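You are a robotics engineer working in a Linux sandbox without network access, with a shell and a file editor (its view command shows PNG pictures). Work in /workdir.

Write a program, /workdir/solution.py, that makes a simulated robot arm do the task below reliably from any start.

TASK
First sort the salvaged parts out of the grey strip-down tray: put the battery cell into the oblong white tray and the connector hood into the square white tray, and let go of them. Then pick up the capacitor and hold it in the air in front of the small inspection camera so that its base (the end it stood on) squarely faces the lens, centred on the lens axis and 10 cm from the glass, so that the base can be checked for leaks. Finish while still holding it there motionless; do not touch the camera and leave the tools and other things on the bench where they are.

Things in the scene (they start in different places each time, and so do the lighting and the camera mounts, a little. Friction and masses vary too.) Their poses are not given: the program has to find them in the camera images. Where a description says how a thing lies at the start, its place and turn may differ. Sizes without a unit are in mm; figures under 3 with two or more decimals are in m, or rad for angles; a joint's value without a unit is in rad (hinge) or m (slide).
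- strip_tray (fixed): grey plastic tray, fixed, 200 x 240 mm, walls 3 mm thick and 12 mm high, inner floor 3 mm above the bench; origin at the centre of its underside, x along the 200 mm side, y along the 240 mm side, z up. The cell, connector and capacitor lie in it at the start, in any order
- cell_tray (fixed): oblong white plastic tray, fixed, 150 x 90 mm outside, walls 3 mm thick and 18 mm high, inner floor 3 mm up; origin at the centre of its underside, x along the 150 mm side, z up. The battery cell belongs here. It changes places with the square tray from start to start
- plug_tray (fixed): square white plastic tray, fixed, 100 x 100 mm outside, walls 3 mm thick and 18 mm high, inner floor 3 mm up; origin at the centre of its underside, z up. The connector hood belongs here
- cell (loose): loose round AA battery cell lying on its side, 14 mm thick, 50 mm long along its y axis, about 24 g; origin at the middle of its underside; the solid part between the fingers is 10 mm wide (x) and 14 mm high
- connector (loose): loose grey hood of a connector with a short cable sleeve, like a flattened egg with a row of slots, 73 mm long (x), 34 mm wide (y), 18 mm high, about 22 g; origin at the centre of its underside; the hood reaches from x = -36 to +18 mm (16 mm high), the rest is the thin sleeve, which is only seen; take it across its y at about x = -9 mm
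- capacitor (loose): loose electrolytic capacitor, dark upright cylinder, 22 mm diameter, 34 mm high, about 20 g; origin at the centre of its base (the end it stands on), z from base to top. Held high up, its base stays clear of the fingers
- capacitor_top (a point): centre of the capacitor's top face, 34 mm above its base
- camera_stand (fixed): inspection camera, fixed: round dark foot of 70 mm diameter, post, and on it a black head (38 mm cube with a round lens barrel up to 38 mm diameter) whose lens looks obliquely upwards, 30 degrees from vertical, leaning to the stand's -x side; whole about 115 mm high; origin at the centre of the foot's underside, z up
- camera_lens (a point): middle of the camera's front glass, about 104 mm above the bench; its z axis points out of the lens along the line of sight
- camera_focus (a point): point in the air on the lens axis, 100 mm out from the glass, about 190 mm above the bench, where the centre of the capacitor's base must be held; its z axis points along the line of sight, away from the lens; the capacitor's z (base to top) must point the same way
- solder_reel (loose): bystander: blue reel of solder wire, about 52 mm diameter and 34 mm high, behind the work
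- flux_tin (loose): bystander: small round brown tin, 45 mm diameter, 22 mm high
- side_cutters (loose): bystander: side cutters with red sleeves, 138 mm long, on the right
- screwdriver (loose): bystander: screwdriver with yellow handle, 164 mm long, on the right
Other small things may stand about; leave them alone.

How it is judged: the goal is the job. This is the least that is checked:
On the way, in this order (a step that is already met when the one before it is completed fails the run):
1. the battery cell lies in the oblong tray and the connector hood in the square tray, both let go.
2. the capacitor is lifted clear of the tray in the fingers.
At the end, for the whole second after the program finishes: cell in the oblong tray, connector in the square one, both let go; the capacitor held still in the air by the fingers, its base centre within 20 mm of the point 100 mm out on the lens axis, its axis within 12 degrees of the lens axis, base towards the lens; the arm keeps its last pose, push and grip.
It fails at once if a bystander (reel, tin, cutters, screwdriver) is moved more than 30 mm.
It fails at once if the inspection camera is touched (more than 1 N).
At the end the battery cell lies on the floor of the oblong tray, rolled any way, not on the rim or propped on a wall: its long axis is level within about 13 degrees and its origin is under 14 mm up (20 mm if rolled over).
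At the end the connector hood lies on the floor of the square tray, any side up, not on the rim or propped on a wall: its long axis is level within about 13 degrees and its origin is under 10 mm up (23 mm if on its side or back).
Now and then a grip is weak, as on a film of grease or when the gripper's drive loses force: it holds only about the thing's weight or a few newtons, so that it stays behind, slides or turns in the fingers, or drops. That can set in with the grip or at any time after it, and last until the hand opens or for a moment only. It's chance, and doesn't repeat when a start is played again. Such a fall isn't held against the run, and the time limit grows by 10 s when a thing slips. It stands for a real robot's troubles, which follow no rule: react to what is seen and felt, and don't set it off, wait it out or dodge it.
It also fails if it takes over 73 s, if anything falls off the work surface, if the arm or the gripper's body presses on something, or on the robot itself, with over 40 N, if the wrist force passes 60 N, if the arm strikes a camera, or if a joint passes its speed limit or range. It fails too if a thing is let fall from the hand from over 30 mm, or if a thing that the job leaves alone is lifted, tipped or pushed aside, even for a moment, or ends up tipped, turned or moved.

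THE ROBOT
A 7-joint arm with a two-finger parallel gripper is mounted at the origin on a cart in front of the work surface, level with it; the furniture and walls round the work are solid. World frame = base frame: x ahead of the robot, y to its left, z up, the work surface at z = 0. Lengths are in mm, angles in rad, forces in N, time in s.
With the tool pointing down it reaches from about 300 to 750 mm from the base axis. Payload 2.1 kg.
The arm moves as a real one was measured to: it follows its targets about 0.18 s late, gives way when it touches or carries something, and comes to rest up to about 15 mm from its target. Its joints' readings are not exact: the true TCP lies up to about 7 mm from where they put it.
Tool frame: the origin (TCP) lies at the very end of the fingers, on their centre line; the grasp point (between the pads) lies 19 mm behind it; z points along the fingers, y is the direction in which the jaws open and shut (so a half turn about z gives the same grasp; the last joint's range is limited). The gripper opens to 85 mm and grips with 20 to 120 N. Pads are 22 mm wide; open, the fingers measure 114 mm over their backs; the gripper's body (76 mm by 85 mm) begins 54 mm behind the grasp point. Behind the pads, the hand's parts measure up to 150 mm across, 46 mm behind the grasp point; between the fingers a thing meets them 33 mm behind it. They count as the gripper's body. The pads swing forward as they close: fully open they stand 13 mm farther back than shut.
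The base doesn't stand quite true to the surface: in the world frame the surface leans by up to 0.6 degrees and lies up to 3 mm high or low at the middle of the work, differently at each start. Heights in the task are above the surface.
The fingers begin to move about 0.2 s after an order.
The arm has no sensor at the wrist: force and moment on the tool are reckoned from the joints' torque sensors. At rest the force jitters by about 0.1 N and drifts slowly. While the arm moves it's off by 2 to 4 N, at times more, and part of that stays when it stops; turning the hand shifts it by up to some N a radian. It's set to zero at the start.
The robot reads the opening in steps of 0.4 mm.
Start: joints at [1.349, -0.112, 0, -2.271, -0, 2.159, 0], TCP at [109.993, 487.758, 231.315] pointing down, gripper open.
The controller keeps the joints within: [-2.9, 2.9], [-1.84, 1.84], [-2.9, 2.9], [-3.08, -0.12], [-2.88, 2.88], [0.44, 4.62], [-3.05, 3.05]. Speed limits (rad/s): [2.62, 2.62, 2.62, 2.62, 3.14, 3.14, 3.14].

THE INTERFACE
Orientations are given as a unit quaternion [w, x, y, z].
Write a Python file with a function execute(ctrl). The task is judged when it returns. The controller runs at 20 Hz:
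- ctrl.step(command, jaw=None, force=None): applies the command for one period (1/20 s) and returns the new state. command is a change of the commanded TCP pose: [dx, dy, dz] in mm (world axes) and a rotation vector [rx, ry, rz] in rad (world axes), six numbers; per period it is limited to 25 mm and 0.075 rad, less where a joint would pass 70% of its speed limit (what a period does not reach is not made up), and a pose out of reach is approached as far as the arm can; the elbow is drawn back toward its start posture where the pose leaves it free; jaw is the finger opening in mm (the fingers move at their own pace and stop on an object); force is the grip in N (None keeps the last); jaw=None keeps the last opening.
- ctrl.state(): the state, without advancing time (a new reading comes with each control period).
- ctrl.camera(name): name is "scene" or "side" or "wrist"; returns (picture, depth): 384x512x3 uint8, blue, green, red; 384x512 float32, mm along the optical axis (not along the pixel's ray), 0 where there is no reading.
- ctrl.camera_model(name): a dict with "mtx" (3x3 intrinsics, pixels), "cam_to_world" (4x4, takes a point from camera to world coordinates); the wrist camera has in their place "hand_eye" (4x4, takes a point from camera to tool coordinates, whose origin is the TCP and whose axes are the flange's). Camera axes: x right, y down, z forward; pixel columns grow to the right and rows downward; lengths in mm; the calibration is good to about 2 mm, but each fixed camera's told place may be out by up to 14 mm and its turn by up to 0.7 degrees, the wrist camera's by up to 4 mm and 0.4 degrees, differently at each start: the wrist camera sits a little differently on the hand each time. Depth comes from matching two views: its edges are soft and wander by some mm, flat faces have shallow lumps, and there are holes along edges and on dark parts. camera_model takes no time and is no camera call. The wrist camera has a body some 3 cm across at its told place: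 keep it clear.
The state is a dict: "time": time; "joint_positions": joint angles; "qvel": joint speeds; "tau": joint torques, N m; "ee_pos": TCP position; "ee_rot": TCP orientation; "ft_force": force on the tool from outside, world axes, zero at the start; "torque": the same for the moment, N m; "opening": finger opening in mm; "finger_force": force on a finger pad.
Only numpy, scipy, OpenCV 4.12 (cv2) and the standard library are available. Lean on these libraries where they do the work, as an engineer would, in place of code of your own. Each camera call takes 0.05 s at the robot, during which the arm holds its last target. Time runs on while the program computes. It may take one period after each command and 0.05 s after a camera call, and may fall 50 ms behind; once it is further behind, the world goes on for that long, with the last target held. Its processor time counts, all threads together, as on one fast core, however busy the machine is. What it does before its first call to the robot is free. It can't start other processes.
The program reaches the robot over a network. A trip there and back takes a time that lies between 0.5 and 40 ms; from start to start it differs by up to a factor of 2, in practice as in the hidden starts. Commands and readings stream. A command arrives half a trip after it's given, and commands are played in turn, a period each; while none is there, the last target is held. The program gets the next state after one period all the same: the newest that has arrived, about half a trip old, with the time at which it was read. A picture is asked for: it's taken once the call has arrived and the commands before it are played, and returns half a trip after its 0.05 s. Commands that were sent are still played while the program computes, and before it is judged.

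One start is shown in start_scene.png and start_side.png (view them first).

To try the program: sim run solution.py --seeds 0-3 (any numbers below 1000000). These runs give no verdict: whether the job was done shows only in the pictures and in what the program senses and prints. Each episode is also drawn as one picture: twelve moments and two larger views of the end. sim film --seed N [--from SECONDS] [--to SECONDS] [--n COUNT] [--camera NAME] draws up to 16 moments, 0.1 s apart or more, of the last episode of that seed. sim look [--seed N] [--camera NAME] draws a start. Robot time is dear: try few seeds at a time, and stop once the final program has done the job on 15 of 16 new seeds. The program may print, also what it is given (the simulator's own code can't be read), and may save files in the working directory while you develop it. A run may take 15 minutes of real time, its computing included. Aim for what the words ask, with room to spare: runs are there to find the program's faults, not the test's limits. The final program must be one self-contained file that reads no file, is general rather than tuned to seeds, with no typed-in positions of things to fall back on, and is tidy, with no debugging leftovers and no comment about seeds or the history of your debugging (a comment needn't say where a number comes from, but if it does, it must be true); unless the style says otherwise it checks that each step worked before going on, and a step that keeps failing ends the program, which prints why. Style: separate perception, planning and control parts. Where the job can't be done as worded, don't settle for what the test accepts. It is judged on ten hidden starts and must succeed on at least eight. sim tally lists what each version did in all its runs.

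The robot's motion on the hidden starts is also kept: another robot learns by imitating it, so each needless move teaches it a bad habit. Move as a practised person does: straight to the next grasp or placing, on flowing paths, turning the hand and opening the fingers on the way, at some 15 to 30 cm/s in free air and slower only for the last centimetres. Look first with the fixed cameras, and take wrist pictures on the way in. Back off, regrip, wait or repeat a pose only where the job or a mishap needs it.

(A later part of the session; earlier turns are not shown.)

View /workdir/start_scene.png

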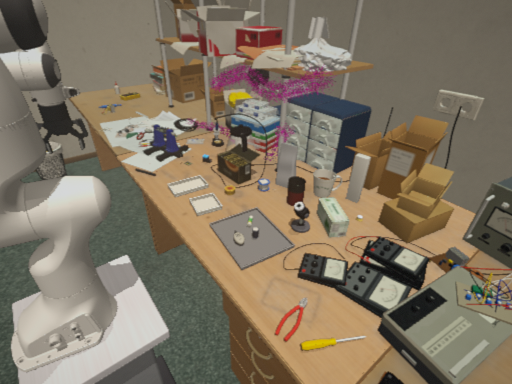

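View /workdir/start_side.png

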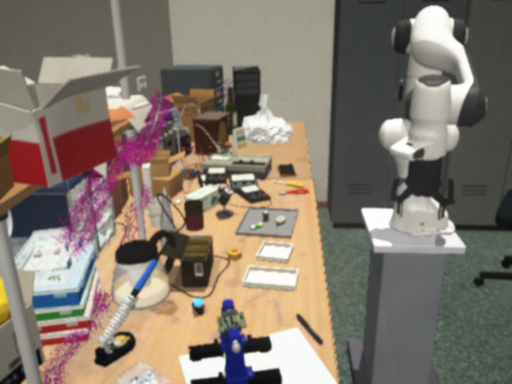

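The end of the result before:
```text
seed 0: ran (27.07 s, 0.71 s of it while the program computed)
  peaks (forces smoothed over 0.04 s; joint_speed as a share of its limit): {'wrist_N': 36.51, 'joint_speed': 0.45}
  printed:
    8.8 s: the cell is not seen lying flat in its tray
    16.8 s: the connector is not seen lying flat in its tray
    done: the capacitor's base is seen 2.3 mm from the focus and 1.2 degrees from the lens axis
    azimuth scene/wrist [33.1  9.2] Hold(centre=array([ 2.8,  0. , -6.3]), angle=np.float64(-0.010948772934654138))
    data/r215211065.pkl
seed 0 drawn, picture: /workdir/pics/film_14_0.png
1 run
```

```bash
cd /workdir; cat > rep.py <<'E'
import pickle,sys,glob,os
exec(open('solution.py').read())
np.set_printoptions(precision=1,suppress=True,linewidth=200)
def load(f=None):
    return pickle.load(open(f or max(glob.glob('data/r*.pkl'),key=os.path.getmtime),'rb'))
def views(D):
    for i,T,b in D['views']:
        tr,pa,le,lv,ho=pickle.loads(b)
        B=Bench({t['kind']:Tray(**t) for t in tr},{t['kind']:Part(**t) for t in pa},Lens(**le),None,lv)
        n,(im,dep),st=D['pics'][i]
        yield st['time'],im,WristView(im,dep,D['wrist_m']['mtx'],D['he'],T,B),B,ho and Hold(**ho)
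if __name__=='__main__':
    D=load(sys.argv[1] if len(sys.argv)>1 and sys.argv[1]!='-' else None)
    a,b,k=map(float,sys.argv[2:5]) if len(sys.argv)>2 else (0,0,1)
    L=D['log']
    for i,(s,c,j,e,ref,tr) in enumerate(L):
        if a<=s['time']<=b and i%k==0 and i:
            p=L[i-1][0];v=np.linalg.norm(s['ee_pos']-p['ee_pos'])/(s['time']-p['time'])
            print(f"{s['time']:.2f} v{v:4.0f}",s['ee_pos'],'e',e[:3],np.degrees(e[3:]),'trim',tr[:3],'F',s['ft_force'],f"{s['opening']:.1f} {s['finger_force']:.0f}")
    t=[]
    for tm,im,v,B,h in views(D):
        im=im.copy();cv2.putText(im,f'{tm:.2f}',(5,25),0,.8,(0,255,255),2)
        f=cv2.resize(v.upper_faces().astype(np.uint8),None,fx=2,fy=2,interpolation=0);cv2.drawContours(im,cv2.findContours(f,cv2.RETR_EXTERNAL,1)[0],-1,(0,0,255),1)
        t.append(im)
    while len(t)%4:t.append(t[0]*0)
    cv2.imwrite('v.png',np.vstack([np.hstack(t[i:i+4]) for i in range(0,len(t),4)]))
E
python3 rep.py - 0 30 2
```

View /workdir/v.png

View /workdir/pics/film_14_0.png

```text
0.91 v   0 [110.  487.7 230.2] e [ 0. -0. -0.] [-0.  0. -0.] trim [0. 0. 0.] F [ 0.  -0.4  0. ] 85.5 0
1.01 v   7 [110.  487.4 230. ] e [ 0.5 -0.5  0. ] [ 0. -0. -0.] trim [ 0. -0.  0.] F [ 0.   0.4 -0.1] 85.5 0
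1.11 v  45 [111.6 485.  228.1] e [ 2.8 -2.7  1. ] [ 0.1 -0.   0. ] trim [ 0.4 -0.4  0.1] F [-1.4  1.7 -1.4] 85.5 0
1.21 v 117 [118.2 478.3 225.9] e [ 5.8 -6.3  3.3] [ 0.4 -0.2  0.1] trim [ 1.4 -1.4  0.6] F [-2.1  1.7 -0.6] 80.8 0
1.31 v 225 [132.9 465.3 224.9] e [ 6.3 -9.4  4.8] [ 0.7 -0.3 -0. ] trim [ 2.4 -2.4  1.6] F [-3.   2.9 -1.2] 67.4 0
1.41 v 312 [154.6 445.6 225.7] e [  2.3 -10.1   4.4] [ 0.9 -0.2 -0.1] trim [ 3.2 -3.4  2.6] F [-1.4  2.5 -0.7] 52.7 0
1.51 v 340 [178.  421.4 227.5] e [-3.9 -7.8  1.9] [ 0.9 -0.1 -0.1] trim [ 2.7 -4.4  3.2] F [-0.2  0.9 -0.7] 40.4 0
1.61 v 312 [198.1 396.3 228.4] e [-8.5 -3.2 -1.2] [ 0.6 -0.2  0.1] trim [ 1.7 -5.3  3.1] F [ 0.1  0.2 -1. ] 40.0 0
1.71 v 270 [213.4 373.  227.1] e [-8.6  0.6 -3.4] [ 0.3 -0.2  0.2] trim [ 0.7 -5.3  2.4] F [-0.3  0.7 -0.2] 40.0 0
1.81 v 249 [226.6 351.8 223.4] e [-4.9  2.3 -3.7] [ 0.1 -0.3  0.2] trim [-0.3 -4.9  1.6] F [-0.7  0.7  0.2] 40.0 0
1.91 v 254 [240.8 331.8 217.8] e [-0.7  2.2 -2.5] [ 0.  -0.2  0.1] trim [-0.6 -4.5  1. ] F [-1.3  1.2 -0.9] 40.0 0
2.01 v 270 [257.1 312.  211.3] e [ 1.6  1.5 -0.8] [ 0.  -0.2 -0. ] trim [-0.5 -4.2  0.8] F [-2.3  1.3  0.2] 40.0 0
2.11 v 282 [275.1 291.5 204.9] e [1.8 1.  0.6] [-0.  -0.2 -0.1] trim [-0.1 -4.   0.8] F [-0.5  1.9 -1.2] 40.0 0
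2.21 v 282 [293.1 270.5 199. ] e [1.1 1.3 1. ] [-0.  -0.2 -0.1] trim [ 0.1 -3.8  0.9] F [-2.7  2.  -0.4] 40.0 0
2.31 v 278 [309.4 248.7 193. ] e [1.3 2.  0.2] [-0.2 -0.3 -0.1] trim [ 0.3 -3.4  1. ] F [1.1 0.7 0.6] 40.0 0
2.41 v 278 [323.5 226.3 184.4] e [3.9 3.9 0.2] [-0.2 -0.4 -0.1] trim [ 1.  -2.7  1. ] F [-1.3  0.5 -0.1] 40.0 0
2.51 v 265 [338.4 206.2 174.6] e [7.4 5.  2.4] [-0.1 -0.7 -0.2] trim [ 2.  -1.7  1.3] F [-1.2 -0.   0.1] 40.0 0
2.61 v 269 [357.9 189.7 167.8] e [8.  2.5 3.3] [-0.4 -0.5 -0.2] trim [ 3.  -0.9  2. ] F [-0.7  0.5 -0.4] 40.0 0
2.71 v 289 [380.2 172.4 164.6] e [ 4.  -1.7 -0.1] [-0.9  0.4 -0.3] trim [ 3.9 -1.1  2.2] F [-0.4  1.2 -0.8] 40.0 0
2.81 v 295 [401.  151.8 161. ] e [-0.4 -3.2 -5.3] [-0.8  1.1 -0.4] trim [ 4.1 -1.8  1.4] F [-1.   0.9 -0.5] 40.0 0
2.91 v 265 [417.6 131.4 154.7] e [-1.6 -2.7 -8.3] [-0.7  1.2 -0.2] trim [ 3.8 -2.4  0.4] F [0.2 0.3 0.2] 40.0 0
3.01 v 272 [433.1 111.1 146.1] e [ 0.4 -3.2 -8.2] [-1.   0.6  0.3] trim [ 3.7 -3.1 -0.6] F [-1.8  0.9 -0.3] 40.0 0
3.11 v 288 [449.7  89.9 137.1] e [ 1.9 -3.1 -6.3] [-1.2  0.3  0.5] trim [ 4.  -3.8 -1.6] F [-0.   1.2 -0.9] 40.0 0
3.27 v 277 [479.1  54.  124.3] e [ 1.7 -1.1 -3.1] [-0.8  0.3  0.6] trim [ 4.4 -4.  -2.3] F [-0.8  1.   0.2] 40.0 0
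3.38 v 260 [495.5  35.2 118.8] e [ 3.1 -1.8 -2.1] [-0.4  0.2  0.6] trim [ 5.  -4.3 -2.8] F [-0.5  2.3 -0.2] 40.0 0
3.48 v 304 [514.9  13.5 114.7] e [ 3.1 -2.5 -1.9] [-0.3  0.4  0.5] trim [ 5.7 -4.8 -3.2] F [-0.6  0.7 -0.3] 40.0 0
3.64 v 286 [546.8 -25.5 109.5] e [ 2.6  3.8 -0.3] [0.2 0.5 0.5] trim [ 6.3 -4.3 -3.3] F [-0.2  0.  -1.4] 40.0 0
3.74 v 217 [563.1 -41.6 107.4] e [3.1 7.8 1.1] [0.6 0.2 0.6] trim [ 6.9 -3.3 -3.2] F [-1.8  0.4 -0.1] 40.0 0
3.84 v 156 [577.6 -50.  104.2] e [-0.   8.5 -0.2] [ 0.7 -0.   0.4] trim [ 7.1 -2.3 -3.1] F [-1.3 -0.5  0.3] 40.0 0
4.01 v 129 [587.3 -50.8  87.5] e [-7.6  4.2 -4.3] [ 0.5 -0.1 -0.1] trim [ 6.1 -1.3 -4. ] F [1.3 0.2 0.9] 40.0 0
4.11 v 211 [583.7 -48.1  69.8] e [-7.   1.7 -5.1] [ 0.4 -0.6 -0.2] trim [ 5.1 -0.8 -5. ] F [ 1.5 -0.3  2.5] 40.0 0
4.21 v 276 [575.8 -46.1  44.3] e [-1.  -0.6  1.6] [ 0.2 -1.4 -0.1] trim [ 4.6 -0.8 -5.2] F [ 1.5  0.7 -0.6] 40.0 0
4.31 v 237 [569.2 -46.1  20. ] e [ 5.5 -0.4 12.8] [ 0.4 -1.9 -0.1] trim [ 5.3 -0.9 -4.2] F [-0.5 -0.1 -1.7] 40.0 0
4.41 v  56 [567.6 -46.5   7.7] e [ 9.3  0.9 21.1] [ 0.7 -2.  -0.1] trim [ 6.3 -0.8 -3.2] F [-16.7  -0.1  16.8] 40.0 9
4.51 v  62 [570.9 -46.2  10.3] e [-0.3 -0.3 -1.8] [-0.2  0.2  0.1] trim [ 6.3 -0.8 -0.2] F [-0.5 -0.8  0.1] 40.0 0
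4.61 v  23 [570.9 -46.    9. ] e [-3.9 -0.5 -2.3] [-0.5  0.7  0.1] trim [ 5.5 -0.8 -0.7] F [-1.7  0.5  0.1] 40.0 0
4.71 v  37 [572.  -46.7   8.5] e [-2.8 -0.4 -0. ] [-0.4  0.5 -0.2] trim [ 4.8 -0.9 -0.8] F [ 3.5 -0.2  5.1] 28.1 3
4.81 v   8 [572.9 -47.4   8.9] e [-5.   0.6 -1.1] [-0.1  0.7 -0.7] trim [ 3.8 -0.8 -0.9] F [ 1.6 -0.3  1.9] 13.1 2
4.91 v   4 [572.7 -47.3   9. ] e [-5.3  0.8 -1.3] [ 0.   0.7 -0.8] trim [ 2.8 -0.7 -1.1] F [ 0.9 -0.3  4.6] 9.6 42
5.01 v   1 [572.6 -47.3   9. ] e [-5.1  0.8 -1.3] [-0.   0.6 -0.5] trim [ 1.8 -0.6 -1.4] F [ 0.9 -0.1  4.1] 9.6 42
5.11 v   1 [572.6 -47.2   9.1] e [-5.   0.7 -1.2] [-0.1  0.6 -0.2] trim [ 0.8 -0.6 -1.6] F [ 0.9 -0.2  3. ] 9.6 41
5.21 v  30 [570.5 -47.2   9.4] e [-4.5  0.7  1.5] [-0.   0.5 -0.3] trim [-0.2 -0.5 -1.4] F [-0.  -0.1 -0.4] 9.6 41
5.31 v  60 [566.2 -47.   12.4] e [-0.6  0.5  9.2] [ 0.1 -0.4 -0.4] trim [-0.5 -0.4 -0.4] F [ 1.8  0.4 -4.4] 9.6 41
5.41 v 141 [564.8 -46.6  23.9] e [ 2.5  0.5 17. ] [ 0.3 -1.2 -0.5] trim [-0.1 -0.4  0.6] F [-0.3 -0.2 -2.8] 9.6 41
5.51 v 231 [566.5 -44.3  44.8] e [ 1.9  1.5 17.5] [ 0.3 -1.4 -0.4] trim [ 0.4 -0.2  1.6] F [-0.1 -0.8 -3.6] 9.6 41
5.61 v 261 [568.7 -37.7  69.6] e [-1.4  4.4 10. ] [ 0.2 -1.  -0.3] trim [0.2 0.6 2.6] F [ 0.1 -1.2 -1.4] 9.6 41
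5.71 v 250 [568.2 -23.7  90.5] e [-4.3  7.8  0.1] [-0.2 -0.6 -0.1] trim [-0.6  1.6  3.1] F [ 2.  -2.4  0.3] 9.6 41
5.81 v 286 [564.3   0.1 102.7] e [-4.6  8.9 -6.2] [-0.4 -0.2  0.1] trim [-1.6  2.6  2.2] F [ 0.2 -0.6 -0.4] 9.6 41
5.91 v 338 [558.   31.9 106.5] e [-2.7  5.1 -7. ] [-0.6 -0.1  0. ] trim [-2.3  3.6  1.2] F [ 0.5 -0.9  0.2] 9.6 41
6.01 v 338 [551.8  65.5 105.4] e [ 0.6 -1.6 -4.4] [-0.4 -0.4 -0.2] trim [-2.4  3.6  0.2] F [-0.1  0.3 -1.1] 9.6 41
6.11 v 297 [546.6  95.8 102.7] e [ 2.5 -7.3 -1.1] [-0.2 -0.5 -0.4] trim [-1.9  2.6 -0.2] F [-0.1  0.1 -0.6] 9.6 41
6.21 v 246 [541.5 121.1 101.1] e [ 4.2 -8.3  1.2] [-0.1 -0.4 -0.5] trim [-1.1  1.6 -0.1] F [-0.  -1.3 -1.7] 9.6 41
6.31 v 218 [538.4 143.1 101.4] e [ 5.  -4.8  1.9] [-0.1 -0.3 -0.4] trim [-0.1  0.6  0.3] F [-0.5 -0.5 -0.6] 9.6 41
6.41 v 226 [536.5 165.3 102.6] e [ 3.8 -0.1  1. ] [-0.1 -0.  -0.3] trim [0.8 0.4 0.5] F [-0.2 -1.5 -0.7] 9.6 41
6.51 v 229 [534.7 188.2 103.2] e [ 2.5  0.6 -0.1] [-0.2  0.1 -0.2] trim [1.4 0.5 0.5] F [-0.2 -0.1 -0.6] 9.6 41
6.67 v 142 [531.7 216.2  99.6] e [ 2.2 -6.3 -2.2] [-0.3  0.2 -0.2] trim [ 1.9 -0.4  0.2] F [-0.4  1.6  0.1] 9.6 41
6.77 v 107 [530.4 221.9  91.6] e [ 2.4 -9.6 -5.2] [-0.4  0.2 -0.2] trim [ 2.4 -1.4 -0.8] F [-0.3  0.4  0.9] 9.6 41
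6.87 v 217 [527.1 217.6  73.6] e [ 3.4 -7.7 -4.7] [-0.1 -0.3 -0.1] trim [ 3.1 -2.4 -1.8] F [-1.1  2.8  1.2] 9.6 41
6.97 v 268 [523.2 209.1  49.1] e [ 5.2 -2.   2.6] [ 0.3 -0.9  0.4] trim [ 4.  -3.1 -1.7] F [ 0.   0.6 -0.4] 9.6 41
7.07 v 221 [520.4 202.2  26.5] e [ 6.6  4.9 12.6] [ 0.6 -1.3  0.9] trim [ 5.  -2.5 -0.7] F [-0.3  0.2 -1.6] 9.6 41
7.17 v 116 [520.9 201.   12.4] e [ 7.3  8.7 18.9] [ 0.8 -1.3  1. ] trim [ 6.  -1.5  0.3] F [ 0.4  0.3 -1.2] 9.6 41
7.27 v  98 [526.3 204.5  12.9] e [ 4.7  7.2 15.8] [ 0.6 -0.6  0.8] trim [ 7.  -0.5  1.3] F [-0.5  0.5 -0.1] 9.6 41
7.37 v  80 [532.  210.4  16.8] e [-2.5  1.8  3.8] [0.  0.5 0.6] trim [6.9 0.2 2.3] F [-0.2  0.3 -0.1] 9.6 41
7.47 v  23 [532.3 212.9  16.8] e [-5.6 -2.9 -3.5] [-0.3  0.9  0.3] trim [ 5.9 -0.2  1.8] F [ 1.  -0.8 -0.8] 9.6 41
7.57 v  79 [529.3 211.7  11.2] e [-3.9 -3.3 -3.2] [-0.2  0.7  0.2] trim [ 4.9 -1.   1. ] F [0.8 0.6 0.7] 9.6 41
7.67 v   8 [529.1 211.1  10.5] e [-1.9 -2.  -0.2] [-0.   0.3  0.2] trim [ 4.5 -1.4  1. ] F [0.7 2.3 5.4] 9.6 41
7.77 v   1 [529.2 211.   10.6] e [-1.9 -1.7 -0.1] [-0.   0.3  0.3] trim [ 4.2 -1.7  1. ] F [1.3 2.3 3.2] 9.6 41
7.87 v   0 [529.2 211.   10.6] e [-1.9 -1.7 -0.2] [-0.   0.3  0.3] trim [ 3.8 -2.   1. ] F [1.2 2.1 2.9] 9.6 41
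7.97 v   0 [529.2 211.   10.7] e [-1.9 -1.7 -0.2] [-0.   0.3  0.3] trim [ 3.4 -2.4  1. ] F [1.1 2.1 2.8] 9.6 41
8.07 v   2 [529.2 210.9  10.7] e [-1.9 -1.6 -0.2] [-0.   0.3  0.3] trim [ 3.  -2.7  1. ] F [1.3 2.2 3.1] 9.6 41
8.17 v   2 [529.3 210.7  10.7] e [-2.  -1.4 -0.2] [-0.   0.3  0.3] trim [ 2.6 -2.9  1. ] F [1.1 2.3 3.2] 9.6 41
8.27 v   6 [529.2 210.4  10.5] e [-2.1 -1.2 -0.2] [-0.1  0.3  0.3] trim [ 2.2 -3.1  1. ] F [0.4 1.4 0.1] 14.2 0
8.37 v  14 [528. 210.  10.] e [-1.5 -0.4  0.4] [-0.   0.2  0.4] trim [ 1.9 -3.2  1. ] F [-0.2 -1.6  2.9] 23.5 1
8.47 v   0 [527.9 209.9  10. ] e [-0.7 -0.5  0.5] [-0.   0.1  0.3] trim [ 1.8 -3.3  1. ] F [0.4 1.  2.1] 23.5 1
8.57 v   6 [528.2 209.9  10.4] e [-0.7 -0.5  1.3] [-0.1  0.2  0.3] trim [ 1.7 -3.3  1.2] F [0.2 0.6 0. ] 23.5 0
8.67 v  39 [529.  209.9  13.2] e [-1.4 -0.6  5.5] [-0.1  0.3  0.3] trim [ 1.5 -3.3  2. ] F [-0.9  0.6 -2.5] 23.5 0
8.82 v 138 [528.2 209.5  31.5] e [-1.4 -0.2 14.3] [-0.   0.1  0.2] trim [ 1.2 -3.3  3. ] F [ 0.2  0.3 -3.3] 23.5 0
8.93 v 215 [528.3 209.9  52.2] e [-1.  -0.3 12.4] [ 0.  -0.2  0.1] trim [ 1.1 -3.3  4. ] F [ 0.6  0.5 -1.7] 23.5 0
9.03 v 227 [528.4 210.4  74.9] e [-1.  -0.7  6. ] [-0.  -0.2  0.1] trim [ 0.9 -3.4  5. ] F [-0.4 -0.7 -1.6] 28.5 0
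9.12 v 184 [529.9 211.2  94.6] e [-1.7 -1.3 -3.9] [-0.3  0.2  0. ] trim [ 0.7 -3.6  4.6] F [-0.2  1.   0.2] 43.1 0
9.22 v  99 [531.9 211.8 106.7] e [ -3.8  -2.2 -12.5] [-0.6  0.8  0.1] trim [-0.  -4.   3.6] F [-1.5 -0.1  0.8] 57.7 0
9.32 v  20 [532.3 211.6 110.3] e [ -5.1  -2.4 -13.8] [-0.8  1.2  0.1] trim [-1.  -4.5  2.6] F [ 0.4  0.8 -0.6] 69.7 0
9.43 v  14 [531.3 210.9 110.2] e [-4.6 -1.9 -8.6] [-0.7  1.1  0. ] trim [-2.  -4.9  1.6] F [-0.8 -0.1 -2. ] 70.1 0
9.53 v  21 [530.1 210.3 111.4] e [-3.4 -1.2 -3. ] [-0.5  0.9 -0. ] trim [-2.9 -5.2  0.8] F [ 1.  0. -2.] 70.1 0
9.62 v  46 [529.8 210.3 115.4] e [-2.6 -0.9 -1.1] [-0.4  0.7 -0.1] trim [-3.4 -5.3  0.6] F [ 0.6  0.7 -1.6] 70.1 0
9.72 v  49 [529.6 210.3 120.4] e [-2.5 -1.  -2.8] [-0.4  0.6 -0.1] trim [-4.  -5.4  0.1] F [ 1.1 -0.5 -1.3] 70.1 0
9.82 v  23 [528.3 209.9 122.9] e [-1.9 -0.8 -5.1] [-0.4  0.5 -0.1] trim [-4.4 -5.5 -0.8] F [1.  0.1 0.2] 70.1 0
9.93 v  42 [525.7 208.8 121. ] e [ 0.1 -0.1 -4.6] [-0.3  0.1 -0.1] trim [-4.5 -5.6 -1.8] F [ 1.  -0.1  1.7] 70.1 0
10.08 v  61 [521.6 207.1 112.8] e [4.7 1.9 2.6] [ 0.1 -0.7 -0.1] trim [-3.8 -5.4 -1.9] F [0.8 1.9 0.6] 70.1 0
10.18 v  16 [520.8 206.6 110.1] e [6.3 2.6 7.1] [ 0.3 -1.1 -0.1] trim [-2.8 -4.8 -0.9] F [ 1. -0. -1.] 70.1 0
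10.28 v  44 [523.4 206.6 112.2] e [5.5 2.1 7.2] [ 0.4 -1.  -0.1] trim [-1.8 -4.3  0.1] F [ 0.4  0.3 -0.9] 70.1 0
10.38 v  57 [525.9 203.8 115.6] e [ 2.4 -1.3  4.1] [ 0.4 -0.5  0. ] trim [-1.2 -4.4  1.1] F [-1.2  2.3 -1.5] 70.1 0
10.48 v 125 [527.6 193.9 117.6] e [-0.5 -5.8  1. ] [ 0.3 -0.2  0.2] trim [-1.1 -5.3  1.4] F [-1.2  3.6  0. ] 65.4 0
10.58 v 224 [527.8 174.  117.3] e [-2.1 -7.7 -0.1] [ 0.3 -0.3  0.4] trim [-1.5 -6.3  1.4] F [-0.4  3.2 -0.2] 60.1 0
10.68 v 308 [527.7 145.1 115.7] e [-3.3 -5.7  0.5] [ 0.4 -0.5  0.6] trim [-2.1 -7.3  1.4] F [ 0.3  2.6 -0.3] 60.1 0
10.78 v 341 [526.6 111.5 113.7] e [-4.1 -0.1  1.4] [ 0.4 -0.6  0.6] trim [-3.  -7.7  1.6] F [-0.5  1.7 -0.1] 60.1 0
10.88 v 317 [523.9  79.1 112.2] e [-3.7  6.7  1.9] [ 0.5 -0.5  0.5] trim [-3.9 -6.8  2. ] F [-0.7  1.1  0.4] 60.1 0
10.98 v 267 [520.1  51.4 111. ] e [-1.6 10.1  1.6] [ 0.5 -0.5  0.4] trim [-4.3 -5.8  2.3] F [-2.1  0.2 -1.1] 60.1 0
11.08 v 209 [516.3  29.4 110. ] e [1.1 9.9 0.8] [ 0.5 -0.4  0.2] trim [-4.2 -4.8  2.4] F [-2.8  0.1 -1.1] 60.1 0
11.18 v 159 [512.9  12.9 107.7] e [ 3.5  8.7 -0.4] [ 0.3 -0.4 -0. ] trim [-3.6 -3.8  2.4] F [-2.   0.5 -0.6] 60.1 0
11.34 v 133 [505.1  -0.7  93.5] e [10.2  8.4 -0.9] [ 0.2 -1.  -0.4] trim [-2.6 -2.8  2.3] F [-4.4  1.4  0.9] 60.1 0
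11.44 v 141 [503.9  -1.3  79.7] e [13.3  7.5 -0.4] [ 0.2 -1.2 -0.6] trim [-1.6 -1.8  2.3] F [-4.7 -0.7  1. ] 60.1 0
11.54 v 165 [508.2   2.1  64.7] e [10.9  5.5 -1.1] [ 0.2 -0.7 -0.5] trim [-0.6 -0.8  2.2] F [-2.5 -0.2  0.6] 60.1 0
11.64 v 170 [510.4   7.2  48.7] e [ 6.   2.1 -0.7] [ 0.2 -0.  -0.3] trim [ 0.4 -0.2  2. ] F [-3.9  0.3  1.1] 60.1 0
11.74 v 151 [509.7  11.1  33.4] e [ 4.5 -1.   1.7] [ 0.2  0.1 -0.3] trim [ 1.4 -0.2  2.2] F [-4.  -0.6 -0. ] 60.1 0
11.84 v 102 [509.7  12.3  22. ] e [ 4.6 -2.7  3.8] [ 0.3  0.1 -0.6] trim [ 2.4 -0.7  2.9] F [-4.  -0.8 -0.4] 60.1 0
11.94 v  60 [512.2  11.2  15.8] e [ 3.2 -2.6  3.6] [ 0.3  0.3 -0.6] trim [ 3.2 -1.3  3.8] F [-3.9  0.7 -0.2] 60.1 0
12.04 v  38 [514.9   9.   13.2] e [ 0.3 -0.8  1.6] [ 0.4  0.5 -0.4] trim [ 3.4 -1.6  4.2] F [-4.5  0.7 -0.3] 60.1 0
12.14 v  17 [516.1   7.4  12.3] e [-1.9  1.3 -0.5] [ 0.4  0.5 -0.1] trim [ 3.1 -1.4  4.2] F [-3.5  0.5  0.1] 60.1 0
12.24 v  10 [515.6   7.1  11.4] e [-1.9  2.3 -1. ] [0.3 0.5 0. ] trim [ 2.7 -1.   4.1] F [-4.1  1.   0.4] 60.1 0
12.34 v  12 [515.4   8.1  11.2] e [-1.5  1.9 -0.6] [ 0.3  0.4 -0. ] trim [ 2.4 -0.6  4. ] F [-4.3  1.2  1.2] 60.1 0
12.44 v  12 [515.4   9.3  11.2] e [-1.5  0.6 -0.6] [ 0.3  0.4 -0.1] trim [ 2.1 -0.5  3.9] F [-3.6  0.7 -0.7] 60.1 0
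12.54 v   5 [515.4  10.1  11.2] e [-1.5 -0.4 -0.6] [ 0.2  0.4 -0.2] trim [ 1.9 -0.5  3.9] F [-2.7 -0.2 -0.3] 60.1 0
12.64 v   2 [515.4  10.   11.1] e [-1.4 -0.8 -0.5] [ 0.2  0.4 -0.2] trim [ 1.6 -0.5  3.9] F [-2.8  0.3  0.1] 60.1 0
12.74 v   4 [515.4   9.7  11.1] e [-1.4 -0.5 -0.5] [ 0.2  0.4 -0.2] trim [ 1.4 -0.6  3.8] F [-2.8  0.6 -0. ] 60.1 0
12.84 v   2 [515.3   9.4  11.1] e [-1.4 -0.1 -0.5] [ 0.1  0.4 -0.1] trim [ 1.1 -0.6  3.8] F [-2.2  0.6 -0.1] 55.4 0
12.94 v   3 [515.1   9.4  11. ] e [-1.3  0.  -0.5] [ 0.1  0.4 -0.1] trim [ 0.9 -0.6  3.8] F [-2.5 -0.2 -0. ] 40.4 0
13.04 v  15 [515.3   9.6  11.6] e [-1.1 -0.1 -0.4] [ 0.1  0.3 -0.1] trim [ 0.7 -0.6  3.8] F [-2.7 -0.5  0. ] 30.8 40
13.14 v   5 [515.1   9.8  11.6] e [-1.4 -0.3 -1.1] [ 0.1  0.4 -0.1] trim [ 0.4 -0.6  3.6] F [-2.8 -0.4 -0.4] 30.8 40
13.24 v   5 [514.6  10.   11.4] e [-0.9 -0.5 -0.9] [ 0.   0.3 -0.1] trim [ 0.3 -0.6  3.5] F [-3.7 -0.7 -0.7] 30.8 40
13.34 v   3 [514.5  10.   11.6] e [-0.7 -0.6  0.1] [ 0.   0.2 -0.1] trim [ 0.2 -0.7  3.5] F [-4.5 -0.6 -0.9] 30.8 40
13.44 v  39 [513.3  10.1  14.1] e [-0.2 -0.7  4.6] [-0.   0.1 -0.1] trim [ 0.2 -0.7  4.1] F [-4.8  1.3 -2.6] 30.8 40
13.54 v 109 [511.6  10.8  22.9] e [ 1.5 -1.  10.8] [-0.1 -0.3 -0.1] trim [ 0.3 -0.8  5.1] F [-2.7  0.6 -3.9] 30.8 40
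13.64 v 192 [510.9  11.8  40. ] e [ 2.7 -1.2 13.8] [-0.2 -0.8 -0.1] trim [ 0.9 -1.1  6.1] F [-4.2 -0.7 -3. ] 30.8 40
13.74 v 237 [511.6  14.8  62.7] e [2.  1.5 9.6] [-0.4 -0.9 -0.4] trim [ 1.4 -0.9  7.1] F [-3.2 -1.4 -1. ] 30.8 40
13.84 v 239 [512.1  23.7  84.9] e [-0.4  6.1  1.1] [-0.6 -0.6 -0.8] trim [1.4 0.  7.7] F [-3.4 -1.9  0.1] 30.8 40
13.94 v 259 [510.6  42.6 100.7] e [-2.8  9.2 -6.6] [-0.7 -0.2 -0.8] trim [1.  1.  6.9] F [-4.9 -1.2  0.1] 30.8 40
14.04 v 319 [505.7  71.6 107.9] e [-3.1  7.3 -9.7] [-0.6  0.1 -0.7] trim [0.3 2.  5.9] F [-3.4 -1.9  1. ] 30.8 40
14.14 v 345 [498.5 105.2 108.2] e [-1.  1. -8.] [-0.4  0.1 -0.7] trim [-0.   2.6  4.9] F [-2.3  0.7 -0.9] 30.8 40
14.24 v 304 [490.  135.7 106.9] e [ 3.1 -5.1 -4.9] [-0.2 -0.1 -0.7] trim [0.3 1.8 3.9] F [-2.5 -0.5 -0.3] 30.8 40
14.34 v 244 [483.8 160.7 105.3] e [ 6.7 -6.1 -3. ] [-0.  -0.1 -0.7] trim [1.3 0.8 3.1] F [-3.3 -0.4 -0.8] 30.8 40
14.44 v 221 [481.7 182.9 104.6] e [ 6.5 -2.5 -1.9] [ 0.1 -0.  -0.6] trim [2.3 0.1 2.7] F [-2.8 -0.7 -1.3] 30.8 40
14.54 v 236 [481.1 206.  104. ] e [ 3.2  1.9 -1.4] [-0.1  0.2 -0.4] trim [3.2 0.2 2.4] F [-4.2 -1.2 -2.1] 30.8 40
14.64 v 266 [479.2 231.8 103.3] e [-0.   4.2 -0.7] [-0.2  0.4 -0.2] trim [3.3 1.1 2.3] F [-2.3 -1.8 -1.6] 30.8 40
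14.74 v 290 [474.6 259.9 102.6] e [-0.9  3.8  0.1] [-0.3  0.5 -0.2] trim [3.2 2.  2.3] F [-1.8 -1.3 -0.8] 30.8 40
14.84 v 294 [468.7 288.8 102.4] e [0.4 1.8 0.5] [-0.3  0.3 -0.2] trim [3.2 2.5 2.3] F [-3.4  0.2 -1.1] 30.8 40
14.94 v 281 [463.2 316.7 102.7] e [ 2.  -0.1  0.4] [-0.3  0.2 -0.3] trim [3.5 2.6 2.3] F [-2.7 -0.4 -0.8] 30.8 40
15.04 v 263 [458.6 343.1 103.1] e [ 2.9 -0.6  0. ] [-0.2  0.2 -0.3] trim [4.1 2.5 2.3] F [-3.5 -0.8 -0.3] 30.8 40
15.14 v 255 [454.9 368.4 103.4] e [ 2.9  0.3 -0.3] [-0.2  0.2 -0.3] trim [4.8 2.5 2.3] F [-2.7 -0.8 -0.9] 30.8 40
15.24 v 257 [451.4 393.8 103.5] e [ 2.2  1.7 -0.5] [-0.2  0.2 -0.2] trim [5.3 2.7 2.3] F [-2.  -0.8 -0.9] 30.8 40
15.34 v 258 [447.6 419.4 103.3] e [ 1.7  2.2 -0.5] [-0.2  0.1 -0.2] trim [5.6 3.2 2.3] F [-2.  -0.8 -2.2] 30.8 40
15.44 v 232 [443.6 443.2 102.7] e [ 2.1 -0.3 -0.2] [-0.2  0.1 -0.2] trim [6.  3.3 2.3] F [-3.2  0.7 -0.4] 30.8 40
15.60 v 127 [439.9 468.6  97.3] e [ 3.6 -7.7 -1.6] [-0.3 -0.  -0.1] trim [6.8 2.3 2.1] F [-2.9  1.1  0.8] 30.8 40
15.70 v  99 [440.6 471.8  88.9] e [ 3.1 -9.7 -4. ] [-0.3 -0.1 -0.1] trim [7.5 1.3 1.4] F [-2.4  2.8  3.2] 30.8 40
15.80 v 207 [441.7 465.5  72.4] e [ 0.5 -6.3 -4.5] [ 0.1 -0.3  0.1] trim [7.7 0.3 0.4] F [-2.   1.1  1. ] 30.8 40
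15.90 v 258 [441.2 456.6  48.9] e [-2.1  1.1  2.3] [ 0.8 -0.8  0.5] trim [7.4 0.1 0.4] F [-1.5  0.6 -0.2] 30.8 40
16.00 v 215 [438.4 451.5  26.6] e [-2.2  7.3 12.8] [ 1.2 -1.1  0.7] trim [6.9 1.1 1.4] F [-1.6 -0.5 -0.2] 30.8 40
16.10 v  93 [435.9 452.1  13.7] e [ 0.4  9.1 19.9] [ 1.1 -1.2  0.7] trim [6.8 2.1 2.4] F [-2.9 -2.1  8.1] 30.8 42
16.20 v  50 [436.2 457.   14.7] e [-0.3 -2.4 -0.5] [-0.3  0.3 -0.2] trim [6.8 1.9 2.4] F [-2.  -0.3  0.2] 30.8 43
16.30 v  14 [435.8 457.2  14.2] e [ 0.2 -5.5 -0.9] [-0.5  0.6 -0.4] trim [6.8 0.9 2.3] F [-2.8  0.1 -0.3] 30.8 43
16.40 v  45 [438.2 454.1  13.5] e [-1.  -3.8 -0.1] [-0.4  0.6 -0.3] trim [ 6.8 -0.1  2.3] F [-3.   0.5 -1.3] 42.7 0
16.50 v  34 [440.4 451.   13.2] e [-3.6 -0.2  0.4] [-0.1  0.7 -0. ] trim [ 6.1 -0.3  2.3] F [-1.5  1.6 -1.2] 44.7 0
16.60 v   1 [441.  450.2  13.1] e [-5.1  1.9  0.7] [0.  0.7 0.2] trim [5.1 0.  2.3] F [-2.1  2.  -0.5] 44.7 0
16.70 v  22 [440.2 450.7  14.3] e [-4.9  1.6  3.2] [-0.   0.6  0.3] trim [4.1 0.4 2.8] F [-3.1  1.6 -1.7] 44.7 0
16.86 v 104 [437.6 450.7  27.5] e [-2.5  1.3 10.4] [0.1 0.2 0.6] trim [3.4 0.6 3.8] F [-1.5  0.8 -3.3] 44.7 0
16.96 v 186 [437.2 450.9  44.9] e [-1.4  1.3 11.9] [0.3 0.  0.7] trim [3.1 0.8 4.8] F [-3.1 -0.2 -2.2] 44.7 0
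17.06 v 219 [437.4 451.2  66.4] e [-1.4  1.1  7.6] [0.4 0.1 0.7] trim [2.8 1.  5.8] F [-1.4  0.8 -2.1] 49.7 0
17.16 v 191 [438.3 452.1  86.4] e [-1.9  0.6 -1.7] [0.2 0.3 0.6] trim [2.5 1.1 6. ] F [-2.1 -0.3 -1.4] 63.9 0
17.26 v 124 [439.7 453.8 100.4] e [ -3.1  -0.8 -10.6] [-0.2  0.7  0.4] trim [1.9 1.1 5. ] F [-1.8 -0.4 -1.5] 70.1 0
17.36 v  61 [440.6 455.6 107.7] e [ -4.4  -2.6 -13.6] [-0.6  1.1  0.3] trim [1.  0.7 4. ] F [-2.5 -0.3 -1.2] 70.1 0
17.46 v  29 [440.5 456.7 110.9] e [ -4.8  -4.2 -10.9] [-0.8  1.1  0.3] trim [-0.  -0.2  3. ] F [-3.2 -1.5 -1.9] 70.1 0
17.56 v  28 [439.8 456.4 113.5] e [-4.3 -4.5 -6.8] [-0.7  0.8  0.3] trim [-1.  -1.2  2. ] F [-2.8  0.  -3.5] 70.1 0
17.66 v  36 [438.4 454.8 116.1] e [-3.3 -3.6 -4. ] [-0.5  0.6  0.3] trim [-1.8 -2.1  1. ] F [-3.  -0.1 -1.7] 70.1 0
17.76 v  30 [436.8 452.7 118.1] e [-1.7 -1.5 -2.6] [-0.1  0.3  0.3] trim [-2.2 -2.5  0.4] F [-2.3  2.  -0.8] 70.1 0
17.86 v   7 [435.9 451.8 118.5] e [-0.3  0.1 -1.6] [0.3 0.1 0.2] trim [-2.3 -2.5  0.1] F [-1.8  2.3 -1.5] 70.1 0
17.96 v   2 [436.  451.6 118.4] e [-0.1  0.4 -0.7] [0.4 0.  0.2] trim [-2.3 -2.5 -0.1] F [-1.1  1.5 -1.2] 70.1 0
18.12 v  11 [435.2 450.9 117.5] e [0.4 0.9 0.1] [ 0.4 -0.   0.3] trim [-2.3 -2.4 -0.1] F [-0.7  1.8 -0.6] 70.1 0
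18.23 v   8 [434.7 450.5 116.9] e [1.  1.3 0.8] [ 0.5 -0.1  0.2] trim [-2.2 -2.2 -0. ] F [-2.1  0.5 -0.9] 70.1 0
18.32 v  24 [434.9 449.  116. ] e [2.  0.  1.4] [ 0.4 -0.3  0.2] trim [-1.9 -2.1  0.2] F [-2.1 -0.1 -0.2] 70.1 0
18.43 v  83 [437.9 443.2 115. ] e [ 2.9 -3.5  2.5] [ 0.4 -0.6 -0.1] trim [-1.3 -2.7  0.7] F [-3.2  2.6  0.1] 70.1 0
18.52 v 165 [444.8 430.6 114.5] e [ 2.2 -7.3  3.3] [ 0.3 -0.8 -0.5] trim [-0.8 -3.7  1.3] F [-2.3  2.9  0.5] 58.1 0
18.62 v 257 [454.9 409.5 114.7] e [ 0.  -9.5  3.4] [ 0.3 -0.7 -1.1] trim [-0.7 -4.7  2.1] F [-2.4  4.5 -1.5] 50.0 0
18.73 v 323 [466.5 380.9 115.7] e [-3.2 -7.8  2.8] [ 0.3 -0.5 -1.1] trim [-1.2 -5.7  2.7] F [-1.5  2.2 -1.8] 50.0 0
18.82 v 334 [477.4 349.2 117.1] e [-6.2 -2.5  1.5] [ 0.3 -0.4 -0.8] trim [-2.2 -6.4  3.1] F [-1.1  1.7 -0.4] 50.0 0
18.93 v 301 [485.5 319.2 118.5] e [-7.1  3.2 -0.1] [ 0.3 -0.3 -0.4] trim [-3.2 -6.   3.1] F [ 0.5  0.8 -0.8] 50.0 0
19.02 v 260 [491.3 292.9 119. ] e [-5.3  5.8 -1.2] [ 0.2 -0.3 -0.2] trim [-4.2 -5.   3. ] F [ 1.5  1.  -0.2] 50.0 0
19.12 v 237 [496.5 269.4 118.9] e [-1.9  4.9 -1.5] [ 0.2 -0.3 -0.2] trim [-4.7 -4.   2.7] F [-0.4  0.3 -0.5] 50.0 0
19.23 v 242 [502.7 246.2 118.2] e [ 1.2  2.3 -1.2] [ 0.2 -0.3 -0.3] trim [-4.6 -3.4  2.5] F [ 0.7  1.1 -1. ] 50.0 0
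19.32 v 264 [510.5 221.7 117.5] e [ 2.8  0.5 -0.6] [ 0.2 -0.3 -0.3] trim [-4.1 -3.3  2.4] F [ 0.4  0.7 -0.7] 50.0 0
19.43 v 282 [519.5 195.4 116.9] e [ 2.9  0.4 -0. ] [ 0.2 -0.3 -0.3] trim [-3.5 -3.3  2.4] F [ 1.3  0.6 -0.4] 50.0 0
19.52 v 286 [528.5 168.2 116.6] e [2.3 1.7 0.3] [ 0.1 -0.3 -0.2] trim [-3.  -3.1  2.4] F [ 1.2  0.1 -0.8] 50.0 0
19.62 v 275 [535.9 141.3 116.5] e [2.7 3.3 0.4] [ 0.1 -0.3 -0.2] trim [-2.5 -2.4  2.4] F [ 1.2 -0.1 -0.2] 50.0 0
19.73 v 257 [543.2 116.3 116.9] e [4.2 3.8 0.1] [ 0.1 -0.4 -0.1] trim [-1.6 -1.6  2.4] F [2.3 0.1 0.6] 50.0 0
19.82 v 244 [551.1  92.9 117.7] e [ 5.1  2.5 -0.7] [-0.  -0.1 -0.1] trim [-0.6 -1.   2.4] F [ 2.1 -0.7 -1.5] 50.0 0
19.93 v 228 [559.7  71.2 118.1] e [ 4.7  1.9 -1.6] [-0.1  0.1 -0. ] trim [ 0.4 -0.6  2.2] F [ 1.9 -1.  -0.1] 50.0 0
20.02 v 180 [567.   53.2 117.2] e [ 2.7  3.7 -2.4] [-0.1  0.3  0.3] trim [1.1 0.1 1.7] F [ 4.4 -1.8  0.5] 50.0 0
20.19 v  98 [574.5  38.2 108.2] e [-1.2  7.4 -6.8] [-0.1  0.5  0.6] trim [1.  1.1 0.7] F [ 3.7 -2.6  1.5] 50.0 0
20.29 v 177 [572.5  38.9  93.9] e [-1.1  7.5 -9.3] [-0.   0.3  0.7] trim [ 0.7  2.1 -0.3] F [ 3.9 -2.4  2.4] 50.0 0
20.39 v 264 [567.4  44.1  70.1] e [ 3.7  2.8 -4.6] [ 0.1 -0.5  0.4] trim [ 1.2  2.9 -1.3] F [ 3.7 -0.5  2.2] 50.0 0
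20.49 v 229 [565.8  47.6  45.9] e [ 8.6 -3.5  5.8] [ 0.4 -1.1  0. ] trim [ 2.2  2.5 -0.8] F [ 1.7 -1.4 -1.4] 50.0 0
20.59 v 139 [569.9  47.1  30.4] e [ 7.7 -6.  12.8] [ 0.6 -0.7 -0.1] trim [3.2 1.5 0.2] F [ 2.5 -0.8 -1.7] 50.0 0
20.69 v  72 [575.3  44.4  24.5] e [ 2.4 -4.4 12. ] [0.6 0.1 0.1] trim [3.9 0.5 1.2] F [ 2.2 -1.2 -0.4] 50.0 0
20.79 v  36 [578.3  41.3  23.7] e [-2.1 -1.3  6.4] [0.5 0.4 0.3] trim [3.7 0.  2.2] F [ 2.8 -1.2  0.4] 50.0 0
20.89 v  21 [578.1  39.5  22.8] e [-3.3  1.3  1.2] [0.3 0.5 0.4] trim [3.  0.1 2.7] F [ 2.2 -1.6 -0.2] 50.0 0
20.99 v  45 [576.2  39.5  19.6] e [-2.2  2.3  0.3] [0.2 0.2 0.5] trim [2.5 0.6 2.7] F [ 3.6 -2.7  1.3] 50.0 0
21.09 v  38 [573.7  41.   16.5] e [0.4 1.4 3. ] [ 0.1 -0.2  0.5] trim [2.4 0.9 3.2] F [ 3.8 -2.9 -0.5] 50.0 0
21.19 v  25 [573.6  43.3  16.8] e [ 1.7 -0.7  4.3] [ 0.  -0.3  0.3] trim [2.7 0.9 4.1] F [ 3.4 -2.1  0.3] 50.0 0
21.29 v  38 [575.   44.8  19.4] e [ 1.  -2.7  2.8] [-0.1 -0.2  0.2] trim [2.9 0.4 4.9] F [ 2.  -0.9 -2.2] 50.0 0
21.39 v  38 [576.9  45.   22.9] e [-0.9 -3.6 -0.6] [-0.2  0.1  0.1] trim [ 2.9 -0.3  5. ] F [ 2.9 -2.6 -0.5] 50.0 0
21.49 v  15 [577.6  43.8  24.1] e [-2.4 -3.  -3.3] [-0.4  0.4  0.3] trim [ 2.4 -1.   4.4] F [ 2.4 -0.6 -1.7] 50.0 0
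21.59 v  25 [576.9  41.9  23.2] e [-2.3 -1.4 -3.1] [-0.5  0.4  0.4] trim [ 1.9 -1.4  3.6] F [ 4.  -1.8 -1.4] 50.0 0
21.69 v  31 [575.1  40.5  21.2] e [-0.9  0.5 -1.7] [-0.3  0.2  0.3] trim [ 1.7 -1.4  3.2] F [ 2.8 -1.3  0.1] 45.4 0
21.79 v  16 [574.   40.7  19.7] e [0.8 1.1 0.3] [-0.2 -0.1  0.1] trim [ 1.8 -1.2  3.2] F [ 4.  -0.4  0.2] 30.4 0
21.89 v  15 [574.1  41.8  20. ] e [1.3 0.2 1.1] [-0.2 -0.1 -0. ] trim [ 2.  -1.2  3.3] F [ 3.6 -2.9  0.3] 20.4 39
21.99 v   7 [574.2  42.6  20.1] e [ 0.9 -0.8  0.5] [-0.3 -0.1 -0.1] trim [ 2.1 -1.2  3.4] F [ 2.6 -1.9 -0.3] 20.4 39
22.09 v   2 [574.2  42.7  20. ] e [ 1.  -1.2  0.6] [-0.4 -0.1 -0.2] trim [ 2.3 -1.4  3.4] F [ 2.6 -1.8 -0.2] 20.4 39
22.19 v  21 [574.9  42.   20.9] e [ 0.8 -0.9  1.6] [-0.3 -0.1 -0.3] trim [ 2.4 -1.5  3.6] F [ 3.3 -1.2 -2.1] 20.4 39
22.29 v  68 [576.8  41.4  26.2] e [-0.8 -0.1  5.3] [-0.2  0.2 -0.6] trim [ 2.3 -1.6  4.5] F [ 3.9 -1.6 -2. ] 20.4 39
22.39 v 139 [576.3  41.4  38. ] e [-1.6  0.2 10.7] [-0.1  0.3 -0.7] trim [ 2.  -1.6  5.5] F [ 2.9 -2.4 -3.7] 20.4 39
22.49 v 227 [575.7  42.   58.5] e [-0.2 -0.3 13.4] [-0.1 -0.2 -0.6] trim [ 1.9 -1.6  6.5] F [ 3.3 -1.5 -3.5] 20.4 39
22.59 v 281 [579.1  41.6  85.3] e [ 1.3 -1.7  9.1] [ 0.  -0.6 -0.5] trim [ 2.1 -1.8  7.5] F [ 2.1 -1.2 -2.1] 20.4 39
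22.69 v 296 [588.1  38.9 113.1] e [ 1.2 -2.1  1.2] [ 0.4 -0.7 -0. ] trim [ 2.3 -2.2  8.1] F [ 3.3 -0.8 -0.9] 20.4 39
22.79 v 278 [600.5  36.  138. ] e [ 0.2 -3.  -5.4] [ 0.5 -0.7  0.5] trim [ 2.3 -2.8  7.3] F [3.  0.8 0.1] 20.4 39
22.89 v 260 [616.3  31.1 158.7] e [-1.2 -4.4 -8.3] [-0.  -0.6  0.5] trim [ 2.2 -3.7  6.3] F [ 3.  -1.3  0.9] 20.4 39
22.99 v 240 [632.5  22.8 175.1] e [-2.3 -3.5 -7.3] [-0.7 -0.3  0.3] trim [ 1.8 -4.6  5.3] F [ 3.  -3.1  1.9] 20.4 39
23.16 v 158 [653.1   6.1 194.5] e [-2.5  3.6 -3.3] [-1.1  0.5  0.3] trim [ 1.3 -4.1  4.5] F [ 0.8 -1.9  1.1] 20.4 39
23.26 v 163 [662.8   0.2 204.9] e [-0.2  8.3 -1.3] [-0.4  0.4  0.4] trim [ 1.2 -3.1  4.2] F [ 1.  -1.6  1.1] 20.4 39
23.36 v 101 [670.8   0.1 214.2] e [-3.7  8.3 -6.2] [-0.1  1.2  0.5] trim [ 0.6 -2.1  3.3] F [ 1.5 -3.3  2.1] 20.4 39
23.46 v  32 [671.7   2.8 215. ] e [-5.6  4.7 -9.3] [-0.   1.3  0.4] trim [-0.4 -1.1  2.3] F [ 2.8 -2.2  4.2] 20.4 39
23.56 v 115 [667.5   6.  207.3] e [-3.5  0.9 -5.6] [-0.   0.8  0.1] trim [-1.3 -0.7  1.3] F [ 4.2 -2.4  3. ] 20.4 39
23.66 v 102 [662.    7.9 197.4] e [ 2.2 -1.9  4.5] [-0.1 -0.2 -0.1] trim [-1.1 -1.   1.7] F [ 3.  -2.7  1.9] 20.4 39
23.82 v  57 [663.5   7.1 198.6] e [ 4.7 -2.4 10.1] [-0.2 -0.7 -0.1] trim [-0.1 -1.5  2.7] F [ 2.3 -1.5  0.9] 20.4 39
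23.93 v 101 [668.3   5.8 206.4] e [ 0.8 -1.2  4.3] [-0.1 -0.1 -0.1] trim [ 0.3 -1.8  3.7] F [ 3.  -2.2  1.7] 20.4 39
24.02 v  41 [669.7   5.2 212. ] e [-3.4  1.1 -3.7] [-0.2  0.5 -0.4] trim [-0.3 -1.7  3.3] F [ 3.9 -2.3  1.3] 20.4 39
24.12 v  24 [668.6   5.2 211.7] e [-4.7  4.8 -6.5] [-0.5  0.3 -0.8] trim [-1.2 -0.9  2.3] F [ 3.6 -3.1  2.2] 20.4 39
24.23 v  80 [666.    8.8 206.9] e [-5.   9.5 -3.9] [-0.4 -0.1 -0.7] trim [-2.2  0.1  1.4] F [ 4.9 -5.3  3.4] 20.4 39
24.32 v 150 [662.5  20.4 201.9] e [-4.7  9.1  1. ] [ 0.2 -0.4 -0.3] trim [-3.2  1.1  1.3] F [ 3.5 -4.2  3.7] 20.4 39
24.43 v 171 [658.2  36.8 199.3] e [-3.3  0.1  4.6] [ 0.7 -0.3 -0.1] trim [-4.1  1.6  2.2] F [ 2.7 -1.7  2.4] 20.4 39
24.52 v  95 [653.5  47.8 199.3] e [ -0.2 -11.    5.5] [ 0.6 -0.  -0.2] trim [-4.3  0.6  3.2] F [2.2 0.1 1.6] 20.4 39
24.62 v  60 [651.3  46.2 202. ] e [  3.3 -14.5   4.3] [ 0.2  0.1 -0.4] trim [-3.7 -0.4  4.2] F [ 2.6 -1.3  0.8] 20.4 39
24.73 v 107 [653.1  37.7 207.2] e [ 2.9 -8.1 -0.2] [0.1 0.5 0.2] trim [-3.  -1.4  4.4] F [ 0.8 -1.5  3. ] 20.4 39
24.82 v  58 [654.3  30.7 209.3] e [ 1.   0.6 -4.5] [0.  0.8 0.6] trim [-2.8 -1.8  3.6] F [ 3.4 -2.7  1.3] 20.4 39
24.93 v  30 [652.9  29.7 207.5] e [ 1.2  4.7 -4.3] [0.  0.6 0.8] trim [-2.6 -0.9  2.6] F [ 3.1 -1.3  2.6] 20.4 39
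25.02 v  36 [651.6  31.7 204.7] e [ 2.9  3.5 -1.7] [-0.1  0.1  0.6] trim [-2.1 -0.   2.1] F [ 3.4 -3.4  2.2] 20.4 39
25.19 v  16 [650.8  34.8 201.6] e [4.  0.  2.4] [-0.1 -0.3  0.3] trim [-1.2  0.1  2.5] F [ 2.8 -2.3  1.2] 20.4 39
25.29 v  19 [651.5  35.1 202.4] e [ 4.  -0.8  2.8] [-0.1 -0.4  0.2] trim [-0.3 -0.   3.1] F [ 2.4 -2.8  2.6] 20.4 39
25.39 v  25 [653.2  35.6 204.5] e [ 2.4 -0.2  1. ] [-0.3 -0.2  0.1] trim [ 0.3 -0.1  3.4] F [ 4.3 -3.8  2.4] 20.4 39
25.49 v  18 [653.4  37.  204.8] e [1.3 1.  0.1] [-0.2 -0.2 -0.4] trim [0.6 0.  3.4] F [ 2.4 -3.1  3.4] 20.4 39
25.59 v  32 [653.2  39.8 204.7] e [1.2 0.6 0.4] [-0.  -0.4 -0.6] trim [0.8 0.2 3.4] F [ 3.5 -3.1  2.1] 20.4 39
```

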